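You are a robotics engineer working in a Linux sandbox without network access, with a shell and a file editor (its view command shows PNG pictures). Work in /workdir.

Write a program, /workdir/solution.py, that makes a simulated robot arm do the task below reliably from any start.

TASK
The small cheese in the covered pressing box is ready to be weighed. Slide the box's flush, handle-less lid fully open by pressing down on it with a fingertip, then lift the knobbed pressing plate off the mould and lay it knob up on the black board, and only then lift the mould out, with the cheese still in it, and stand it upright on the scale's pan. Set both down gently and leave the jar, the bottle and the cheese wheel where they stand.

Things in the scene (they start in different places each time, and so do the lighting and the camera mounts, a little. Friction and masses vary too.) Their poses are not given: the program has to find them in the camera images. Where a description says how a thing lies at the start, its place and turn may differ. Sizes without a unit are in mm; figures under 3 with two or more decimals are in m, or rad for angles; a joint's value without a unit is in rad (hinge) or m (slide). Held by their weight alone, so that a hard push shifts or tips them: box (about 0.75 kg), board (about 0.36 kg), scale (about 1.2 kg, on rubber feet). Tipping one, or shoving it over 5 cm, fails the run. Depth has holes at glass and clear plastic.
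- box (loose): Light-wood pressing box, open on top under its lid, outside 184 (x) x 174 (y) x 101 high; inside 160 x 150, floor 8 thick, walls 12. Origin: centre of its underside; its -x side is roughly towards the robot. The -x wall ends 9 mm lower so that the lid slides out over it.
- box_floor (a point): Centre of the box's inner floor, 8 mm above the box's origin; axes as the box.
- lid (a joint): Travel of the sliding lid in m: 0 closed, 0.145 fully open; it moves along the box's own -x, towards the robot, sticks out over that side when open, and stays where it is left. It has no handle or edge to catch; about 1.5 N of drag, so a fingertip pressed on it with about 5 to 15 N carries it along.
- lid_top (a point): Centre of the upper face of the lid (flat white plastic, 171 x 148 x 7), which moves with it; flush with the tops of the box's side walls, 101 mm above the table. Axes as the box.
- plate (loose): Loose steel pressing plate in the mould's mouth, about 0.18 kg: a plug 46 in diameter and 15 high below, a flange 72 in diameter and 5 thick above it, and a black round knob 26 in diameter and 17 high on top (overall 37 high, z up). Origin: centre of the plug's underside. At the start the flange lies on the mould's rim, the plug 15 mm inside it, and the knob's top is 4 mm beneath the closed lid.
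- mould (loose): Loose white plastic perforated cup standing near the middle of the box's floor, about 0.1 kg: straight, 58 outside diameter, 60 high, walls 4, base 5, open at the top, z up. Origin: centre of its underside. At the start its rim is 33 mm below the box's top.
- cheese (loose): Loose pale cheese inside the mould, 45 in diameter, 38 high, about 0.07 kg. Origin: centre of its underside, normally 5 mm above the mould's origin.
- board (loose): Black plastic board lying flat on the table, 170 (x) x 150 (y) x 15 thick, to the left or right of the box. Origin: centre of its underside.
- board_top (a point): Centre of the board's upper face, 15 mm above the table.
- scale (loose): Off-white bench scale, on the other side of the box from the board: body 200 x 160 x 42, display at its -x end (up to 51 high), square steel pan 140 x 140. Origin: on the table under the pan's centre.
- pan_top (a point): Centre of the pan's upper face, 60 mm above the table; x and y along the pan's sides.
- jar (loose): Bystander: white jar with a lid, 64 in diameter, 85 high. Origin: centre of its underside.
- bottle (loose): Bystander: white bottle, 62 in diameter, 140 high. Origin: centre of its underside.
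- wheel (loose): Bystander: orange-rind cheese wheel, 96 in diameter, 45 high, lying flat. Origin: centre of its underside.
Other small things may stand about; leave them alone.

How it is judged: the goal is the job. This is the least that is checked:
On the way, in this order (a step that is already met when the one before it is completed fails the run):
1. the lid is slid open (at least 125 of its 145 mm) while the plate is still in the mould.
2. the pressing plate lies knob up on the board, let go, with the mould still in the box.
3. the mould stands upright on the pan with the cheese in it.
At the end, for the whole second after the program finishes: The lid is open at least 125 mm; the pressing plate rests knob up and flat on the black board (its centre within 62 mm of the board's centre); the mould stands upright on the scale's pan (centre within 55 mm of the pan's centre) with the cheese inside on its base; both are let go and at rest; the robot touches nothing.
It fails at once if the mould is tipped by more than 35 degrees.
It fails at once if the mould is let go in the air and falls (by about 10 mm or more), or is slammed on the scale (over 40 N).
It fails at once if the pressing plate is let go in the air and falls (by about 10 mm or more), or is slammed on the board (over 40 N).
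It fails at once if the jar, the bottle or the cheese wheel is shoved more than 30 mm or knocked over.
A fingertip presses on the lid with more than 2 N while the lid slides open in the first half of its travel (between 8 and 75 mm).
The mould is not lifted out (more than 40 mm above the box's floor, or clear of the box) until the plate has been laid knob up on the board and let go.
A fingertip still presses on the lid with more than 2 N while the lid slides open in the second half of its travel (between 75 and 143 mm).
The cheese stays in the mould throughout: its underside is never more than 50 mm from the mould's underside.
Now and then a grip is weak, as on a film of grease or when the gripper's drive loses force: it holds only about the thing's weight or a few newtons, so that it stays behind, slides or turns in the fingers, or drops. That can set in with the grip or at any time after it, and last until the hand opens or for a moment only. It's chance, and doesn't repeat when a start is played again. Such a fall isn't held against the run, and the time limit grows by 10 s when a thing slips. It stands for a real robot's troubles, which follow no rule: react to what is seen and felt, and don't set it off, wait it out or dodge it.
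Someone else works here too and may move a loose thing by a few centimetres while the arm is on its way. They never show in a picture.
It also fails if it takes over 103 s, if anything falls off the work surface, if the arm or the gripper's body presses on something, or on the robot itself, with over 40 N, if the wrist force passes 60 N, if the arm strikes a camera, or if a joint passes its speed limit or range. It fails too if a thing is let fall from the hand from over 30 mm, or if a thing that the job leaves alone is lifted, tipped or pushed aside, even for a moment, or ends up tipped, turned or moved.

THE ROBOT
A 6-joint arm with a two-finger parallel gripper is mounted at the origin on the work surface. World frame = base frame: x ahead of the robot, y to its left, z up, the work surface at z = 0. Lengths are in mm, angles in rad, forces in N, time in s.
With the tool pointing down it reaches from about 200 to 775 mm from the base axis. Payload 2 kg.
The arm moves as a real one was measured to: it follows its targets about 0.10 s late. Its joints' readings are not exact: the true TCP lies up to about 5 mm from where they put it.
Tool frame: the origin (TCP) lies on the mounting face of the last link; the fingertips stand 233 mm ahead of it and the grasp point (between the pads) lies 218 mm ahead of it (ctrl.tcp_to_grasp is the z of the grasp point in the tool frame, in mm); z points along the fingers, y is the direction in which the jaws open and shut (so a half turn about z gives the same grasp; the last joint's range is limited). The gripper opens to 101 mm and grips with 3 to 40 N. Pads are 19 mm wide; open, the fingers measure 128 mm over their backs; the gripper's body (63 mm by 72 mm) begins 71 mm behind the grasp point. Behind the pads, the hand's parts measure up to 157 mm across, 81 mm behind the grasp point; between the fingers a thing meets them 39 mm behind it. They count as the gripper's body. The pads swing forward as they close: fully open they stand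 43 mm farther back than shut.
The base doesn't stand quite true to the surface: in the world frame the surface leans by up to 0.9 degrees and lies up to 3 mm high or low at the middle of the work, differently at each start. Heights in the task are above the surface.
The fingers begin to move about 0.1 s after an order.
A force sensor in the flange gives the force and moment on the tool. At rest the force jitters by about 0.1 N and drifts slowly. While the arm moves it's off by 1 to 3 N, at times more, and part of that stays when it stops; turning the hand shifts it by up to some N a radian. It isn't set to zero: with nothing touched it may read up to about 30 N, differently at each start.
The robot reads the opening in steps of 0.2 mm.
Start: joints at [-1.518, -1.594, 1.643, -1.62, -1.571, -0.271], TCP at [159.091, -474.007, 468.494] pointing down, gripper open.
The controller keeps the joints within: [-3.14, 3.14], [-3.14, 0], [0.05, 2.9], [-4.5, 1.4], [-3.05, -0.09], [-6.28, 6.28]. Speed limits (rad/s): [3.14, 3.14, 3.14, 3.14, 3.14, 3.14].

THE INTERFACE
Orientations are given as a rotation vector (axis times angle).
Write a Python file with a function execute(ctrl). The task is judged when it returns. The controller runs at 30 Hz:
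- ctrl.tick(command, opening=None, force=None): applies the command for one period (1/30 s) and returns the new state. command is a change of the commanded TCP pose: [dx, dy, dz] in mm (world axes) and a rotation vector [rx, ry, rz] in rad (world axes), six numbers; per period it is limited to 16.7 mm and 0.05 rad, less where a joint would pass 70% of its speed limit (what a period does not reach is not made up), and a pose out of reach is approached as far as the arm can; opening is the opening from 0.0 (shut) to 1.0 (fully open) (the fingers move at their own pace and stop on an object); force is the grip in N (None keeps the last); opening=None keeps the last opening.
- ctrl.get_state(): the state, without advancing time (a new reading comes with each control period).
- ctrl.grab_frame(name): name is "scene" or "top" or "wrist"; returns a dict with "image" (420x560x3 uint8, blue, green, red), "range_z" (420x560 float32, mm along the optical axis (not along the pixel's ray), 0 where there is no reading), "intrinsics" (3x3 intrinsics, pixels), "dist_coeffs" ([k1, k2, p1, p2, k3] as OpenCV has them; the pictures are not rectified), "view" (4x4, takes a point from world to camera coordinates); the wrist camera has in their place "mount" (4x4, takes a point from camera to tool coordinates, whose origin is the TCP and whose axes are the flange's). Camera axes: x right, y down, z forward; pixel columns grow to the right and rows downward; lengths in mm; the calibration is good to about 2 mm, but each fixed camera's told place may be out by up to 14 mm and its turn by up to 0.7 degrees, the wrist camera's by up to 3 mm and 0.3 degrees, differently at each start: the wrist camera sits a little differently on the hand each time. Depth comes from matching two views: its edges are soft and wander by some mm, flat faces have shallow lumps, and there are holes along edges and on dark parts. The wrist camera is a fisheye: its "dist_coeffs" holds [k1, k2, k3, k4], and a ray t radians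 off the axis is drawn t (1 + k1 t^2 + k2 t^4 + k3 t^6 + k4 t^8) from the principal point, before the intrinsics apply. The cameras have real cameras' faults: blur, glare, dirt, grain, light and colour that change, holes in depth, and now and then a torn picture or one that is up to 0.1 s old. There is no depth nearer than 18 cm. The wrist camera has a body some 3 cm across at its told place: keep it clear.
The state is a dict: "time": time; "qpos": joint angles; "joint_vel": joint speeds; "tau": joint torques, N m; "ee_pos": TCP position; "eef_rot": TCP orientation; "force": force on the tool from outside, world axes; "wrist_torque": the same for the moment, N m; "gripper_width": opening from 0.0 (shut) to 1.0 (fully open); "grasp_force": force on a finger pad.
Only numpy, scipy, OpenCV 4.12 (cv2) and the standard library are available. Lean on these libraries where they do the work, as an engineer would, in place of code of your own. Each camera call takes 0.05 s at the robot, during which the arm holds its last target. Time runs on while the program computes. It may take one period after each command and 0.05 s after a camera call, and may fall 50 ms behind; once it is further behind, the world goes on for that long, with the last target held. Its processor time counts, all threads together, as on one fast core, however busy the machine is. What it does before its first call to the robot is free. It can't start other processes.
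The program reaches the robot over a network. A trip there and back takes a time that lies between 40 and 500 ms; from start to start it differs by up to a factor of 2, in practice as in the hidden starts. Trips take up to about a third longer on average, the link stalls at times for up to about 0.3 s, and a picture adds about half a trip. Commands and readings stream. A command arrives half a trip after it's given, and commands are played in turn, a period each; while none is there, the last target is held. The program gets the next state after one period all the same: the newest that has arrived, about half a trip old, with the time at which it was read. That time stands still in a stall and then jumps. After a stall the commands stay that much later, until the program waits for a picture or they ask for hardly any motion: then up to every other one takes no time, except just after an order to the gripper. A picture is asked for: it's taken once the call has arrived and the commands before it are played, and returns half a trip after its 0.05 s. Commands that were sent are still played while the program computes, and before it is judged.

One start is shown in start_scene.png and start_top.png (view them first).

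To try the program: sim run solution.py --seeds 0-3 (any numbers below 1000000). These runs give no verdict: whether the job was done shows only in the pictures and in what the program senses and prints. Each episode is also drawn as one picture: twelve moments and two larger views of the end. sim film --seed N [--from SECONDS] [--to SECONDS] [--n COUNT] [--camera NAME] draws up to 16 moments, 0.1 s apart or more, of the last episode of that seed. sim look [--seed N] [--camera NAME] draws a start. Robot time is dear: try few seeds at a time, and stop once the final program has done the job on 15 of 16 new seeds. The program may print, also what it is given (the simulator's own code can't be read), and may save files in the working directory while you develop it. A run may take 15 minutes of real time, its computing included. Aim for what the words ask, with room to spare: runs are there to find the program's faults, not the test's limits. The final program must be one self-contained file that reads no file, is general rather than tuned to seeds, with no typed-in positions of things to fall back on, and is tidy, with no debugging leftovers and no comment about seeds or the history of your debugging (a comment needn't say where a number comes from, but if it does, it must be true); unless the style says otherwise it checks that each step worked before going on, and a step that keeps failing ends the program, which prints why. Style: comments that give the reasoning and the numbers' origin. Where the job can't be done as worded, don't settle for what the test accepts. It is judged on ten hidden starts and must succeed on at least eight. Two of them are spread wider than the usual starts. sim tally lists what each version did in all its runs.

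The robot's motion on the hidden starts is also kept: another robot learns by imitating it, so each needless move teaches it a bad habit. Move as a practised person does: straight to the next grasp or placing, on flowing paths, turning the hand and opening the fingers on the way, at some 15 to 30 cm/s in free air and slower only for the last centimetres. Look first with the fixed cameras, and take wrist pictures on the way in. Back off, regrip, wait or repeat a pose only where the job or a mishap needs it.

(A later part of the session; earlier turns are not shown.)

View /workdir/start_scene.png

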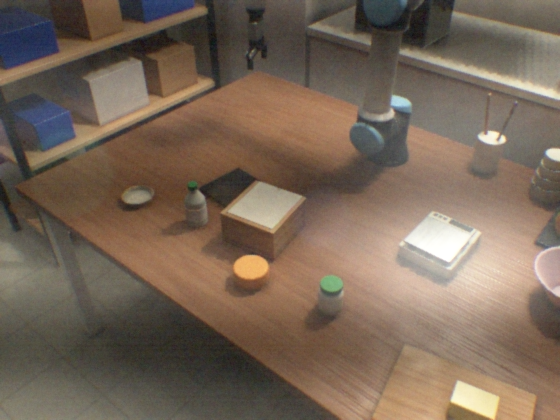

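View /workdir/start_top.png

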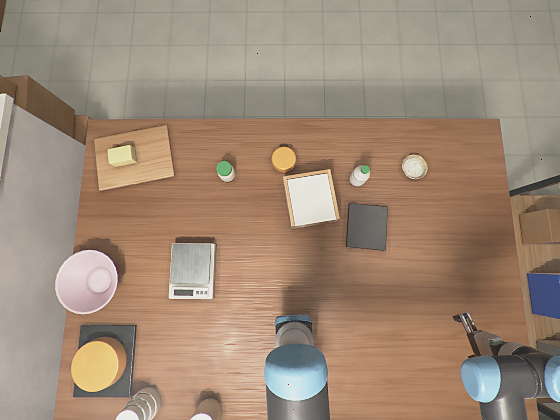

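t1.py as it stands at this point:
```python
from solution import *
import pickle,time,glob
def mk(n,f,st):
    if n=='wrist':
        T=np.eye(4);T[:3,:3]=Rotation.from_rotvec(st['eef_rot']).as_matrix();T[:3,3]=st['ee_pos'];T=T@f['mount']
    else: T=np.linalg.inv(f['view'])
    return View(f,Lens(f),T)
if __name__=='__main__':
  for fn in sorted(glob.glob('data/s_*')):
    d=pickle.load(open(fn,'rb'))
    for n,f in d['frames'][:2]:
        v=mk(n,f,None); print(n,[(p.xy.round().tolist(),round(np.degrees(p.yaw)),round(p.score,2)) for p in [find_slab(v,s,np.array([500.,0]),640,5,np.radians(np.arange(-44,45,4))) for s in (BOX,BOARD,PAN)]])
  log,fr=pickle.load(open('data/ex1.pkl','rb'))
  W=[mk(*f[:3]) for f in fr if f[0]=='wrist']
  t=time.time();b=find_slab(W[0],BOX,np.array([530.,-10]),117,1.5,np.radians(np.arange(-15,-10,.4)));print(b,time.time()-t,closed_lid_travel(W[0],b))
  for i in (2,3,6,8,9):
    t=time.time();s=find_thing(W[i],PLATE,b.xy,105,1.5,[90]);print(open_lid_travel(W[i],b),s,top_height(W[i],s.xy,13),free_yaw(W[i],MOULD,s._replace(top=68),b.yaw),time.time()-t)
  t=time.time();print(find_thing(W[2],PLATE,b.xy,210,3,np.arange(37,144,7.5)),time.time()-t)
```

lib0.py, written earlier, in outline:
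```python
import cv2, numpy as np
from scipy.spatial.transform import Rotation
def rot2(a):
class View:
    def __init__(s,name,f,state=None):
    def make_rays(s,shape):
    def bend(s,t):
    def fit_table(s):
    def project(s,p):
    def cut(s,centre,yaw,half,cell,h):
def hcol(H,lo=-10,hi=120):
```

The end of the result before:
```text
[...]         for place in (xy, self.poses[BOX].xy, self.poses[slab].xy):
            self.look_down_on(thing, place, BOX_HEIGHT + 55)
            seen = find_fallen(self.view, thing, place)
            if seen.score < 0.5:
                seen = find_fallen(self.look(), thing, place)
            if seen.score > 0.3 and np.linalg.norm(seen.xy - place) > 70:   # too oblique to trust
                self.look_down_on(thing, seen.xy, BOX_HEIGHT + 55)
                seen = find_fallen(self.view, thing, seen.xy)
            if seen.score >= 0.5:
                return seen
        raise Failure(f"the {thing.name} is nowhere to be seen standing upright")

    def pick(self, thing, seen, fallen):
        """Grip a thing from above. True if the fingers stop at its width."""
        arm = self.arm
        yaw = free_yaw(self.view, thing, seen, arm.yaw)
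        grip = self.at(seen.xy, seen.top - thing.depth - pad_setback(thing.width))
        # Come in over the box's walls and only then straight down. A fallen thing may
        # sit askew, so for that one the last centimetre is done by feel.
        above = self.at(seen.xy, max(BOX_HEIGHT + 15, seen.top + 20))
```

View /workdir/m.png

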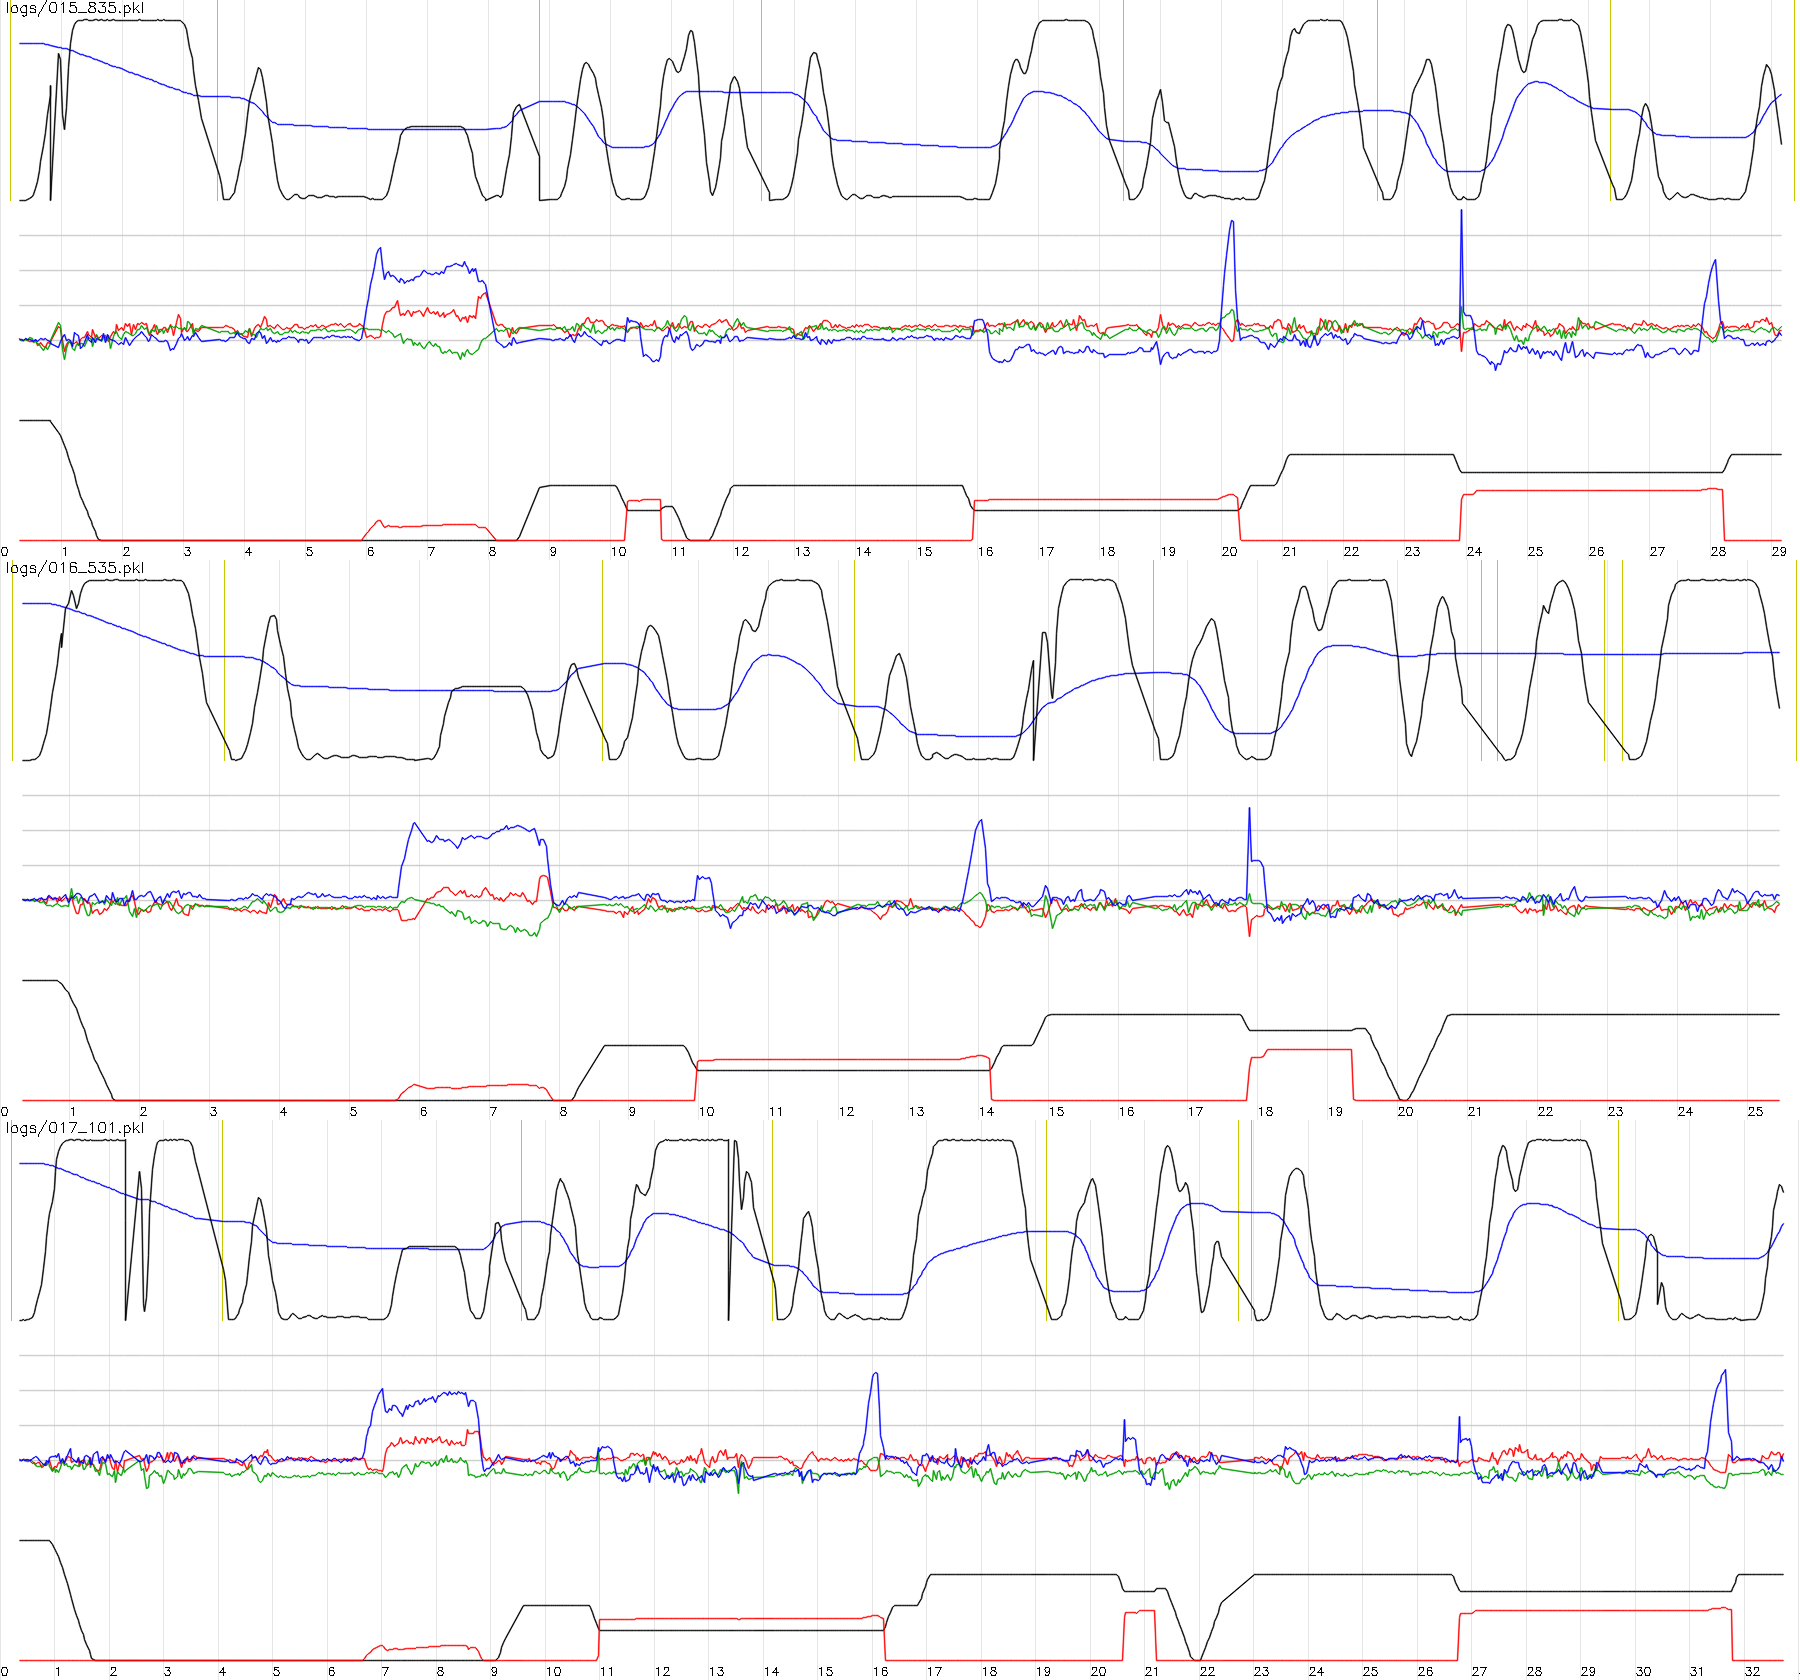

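```bash
cd /workdir; cat > t5.py <<'E'
from t1 import *
from lib0 import hcol
log,fr=pickle.load(open('logs/017_101.pkl','rb'))
r=[]
for i in (5,6):
    v=mk(*fr[i][:3]); s=find_thing(v,MOULD,np.array([627.,55]),210,3,np.arange(0,107,7.5)+60); print(s,top_height(v,s.xy,29),top_height(v,s.xy,12),find_fallen(v,MOULD,np.array([627.,55])))
    r+=[cv2.resize(x[110:250,210:350],None,fx=3,fy=3,interpolation=cv2.INTER_NEAREST) for x in (v.image,hcol(v.heights))]
cv2.imwrite('m.png',np.hstack(r))
E
python3 t5.py
```

View /workdir/m.png

```text
Sighting(xy=array([627.,  55.]), top=np.float64(67.5), score=0.7137141227722168) 66.696396 51.8982 Sighting(xy=array([628.5,  56.5]), top=np.float32(66.696396), score=0.7483004331588745)
Sighting(xy=array([627.,  55.]), top=np.float64(67.5), score=0.7170579433441162) 66.74267 52.230595 Sighting(xy=array([628.5,  56.5]), top=np.float32(66.74267), score=0.7561237215995789)
```

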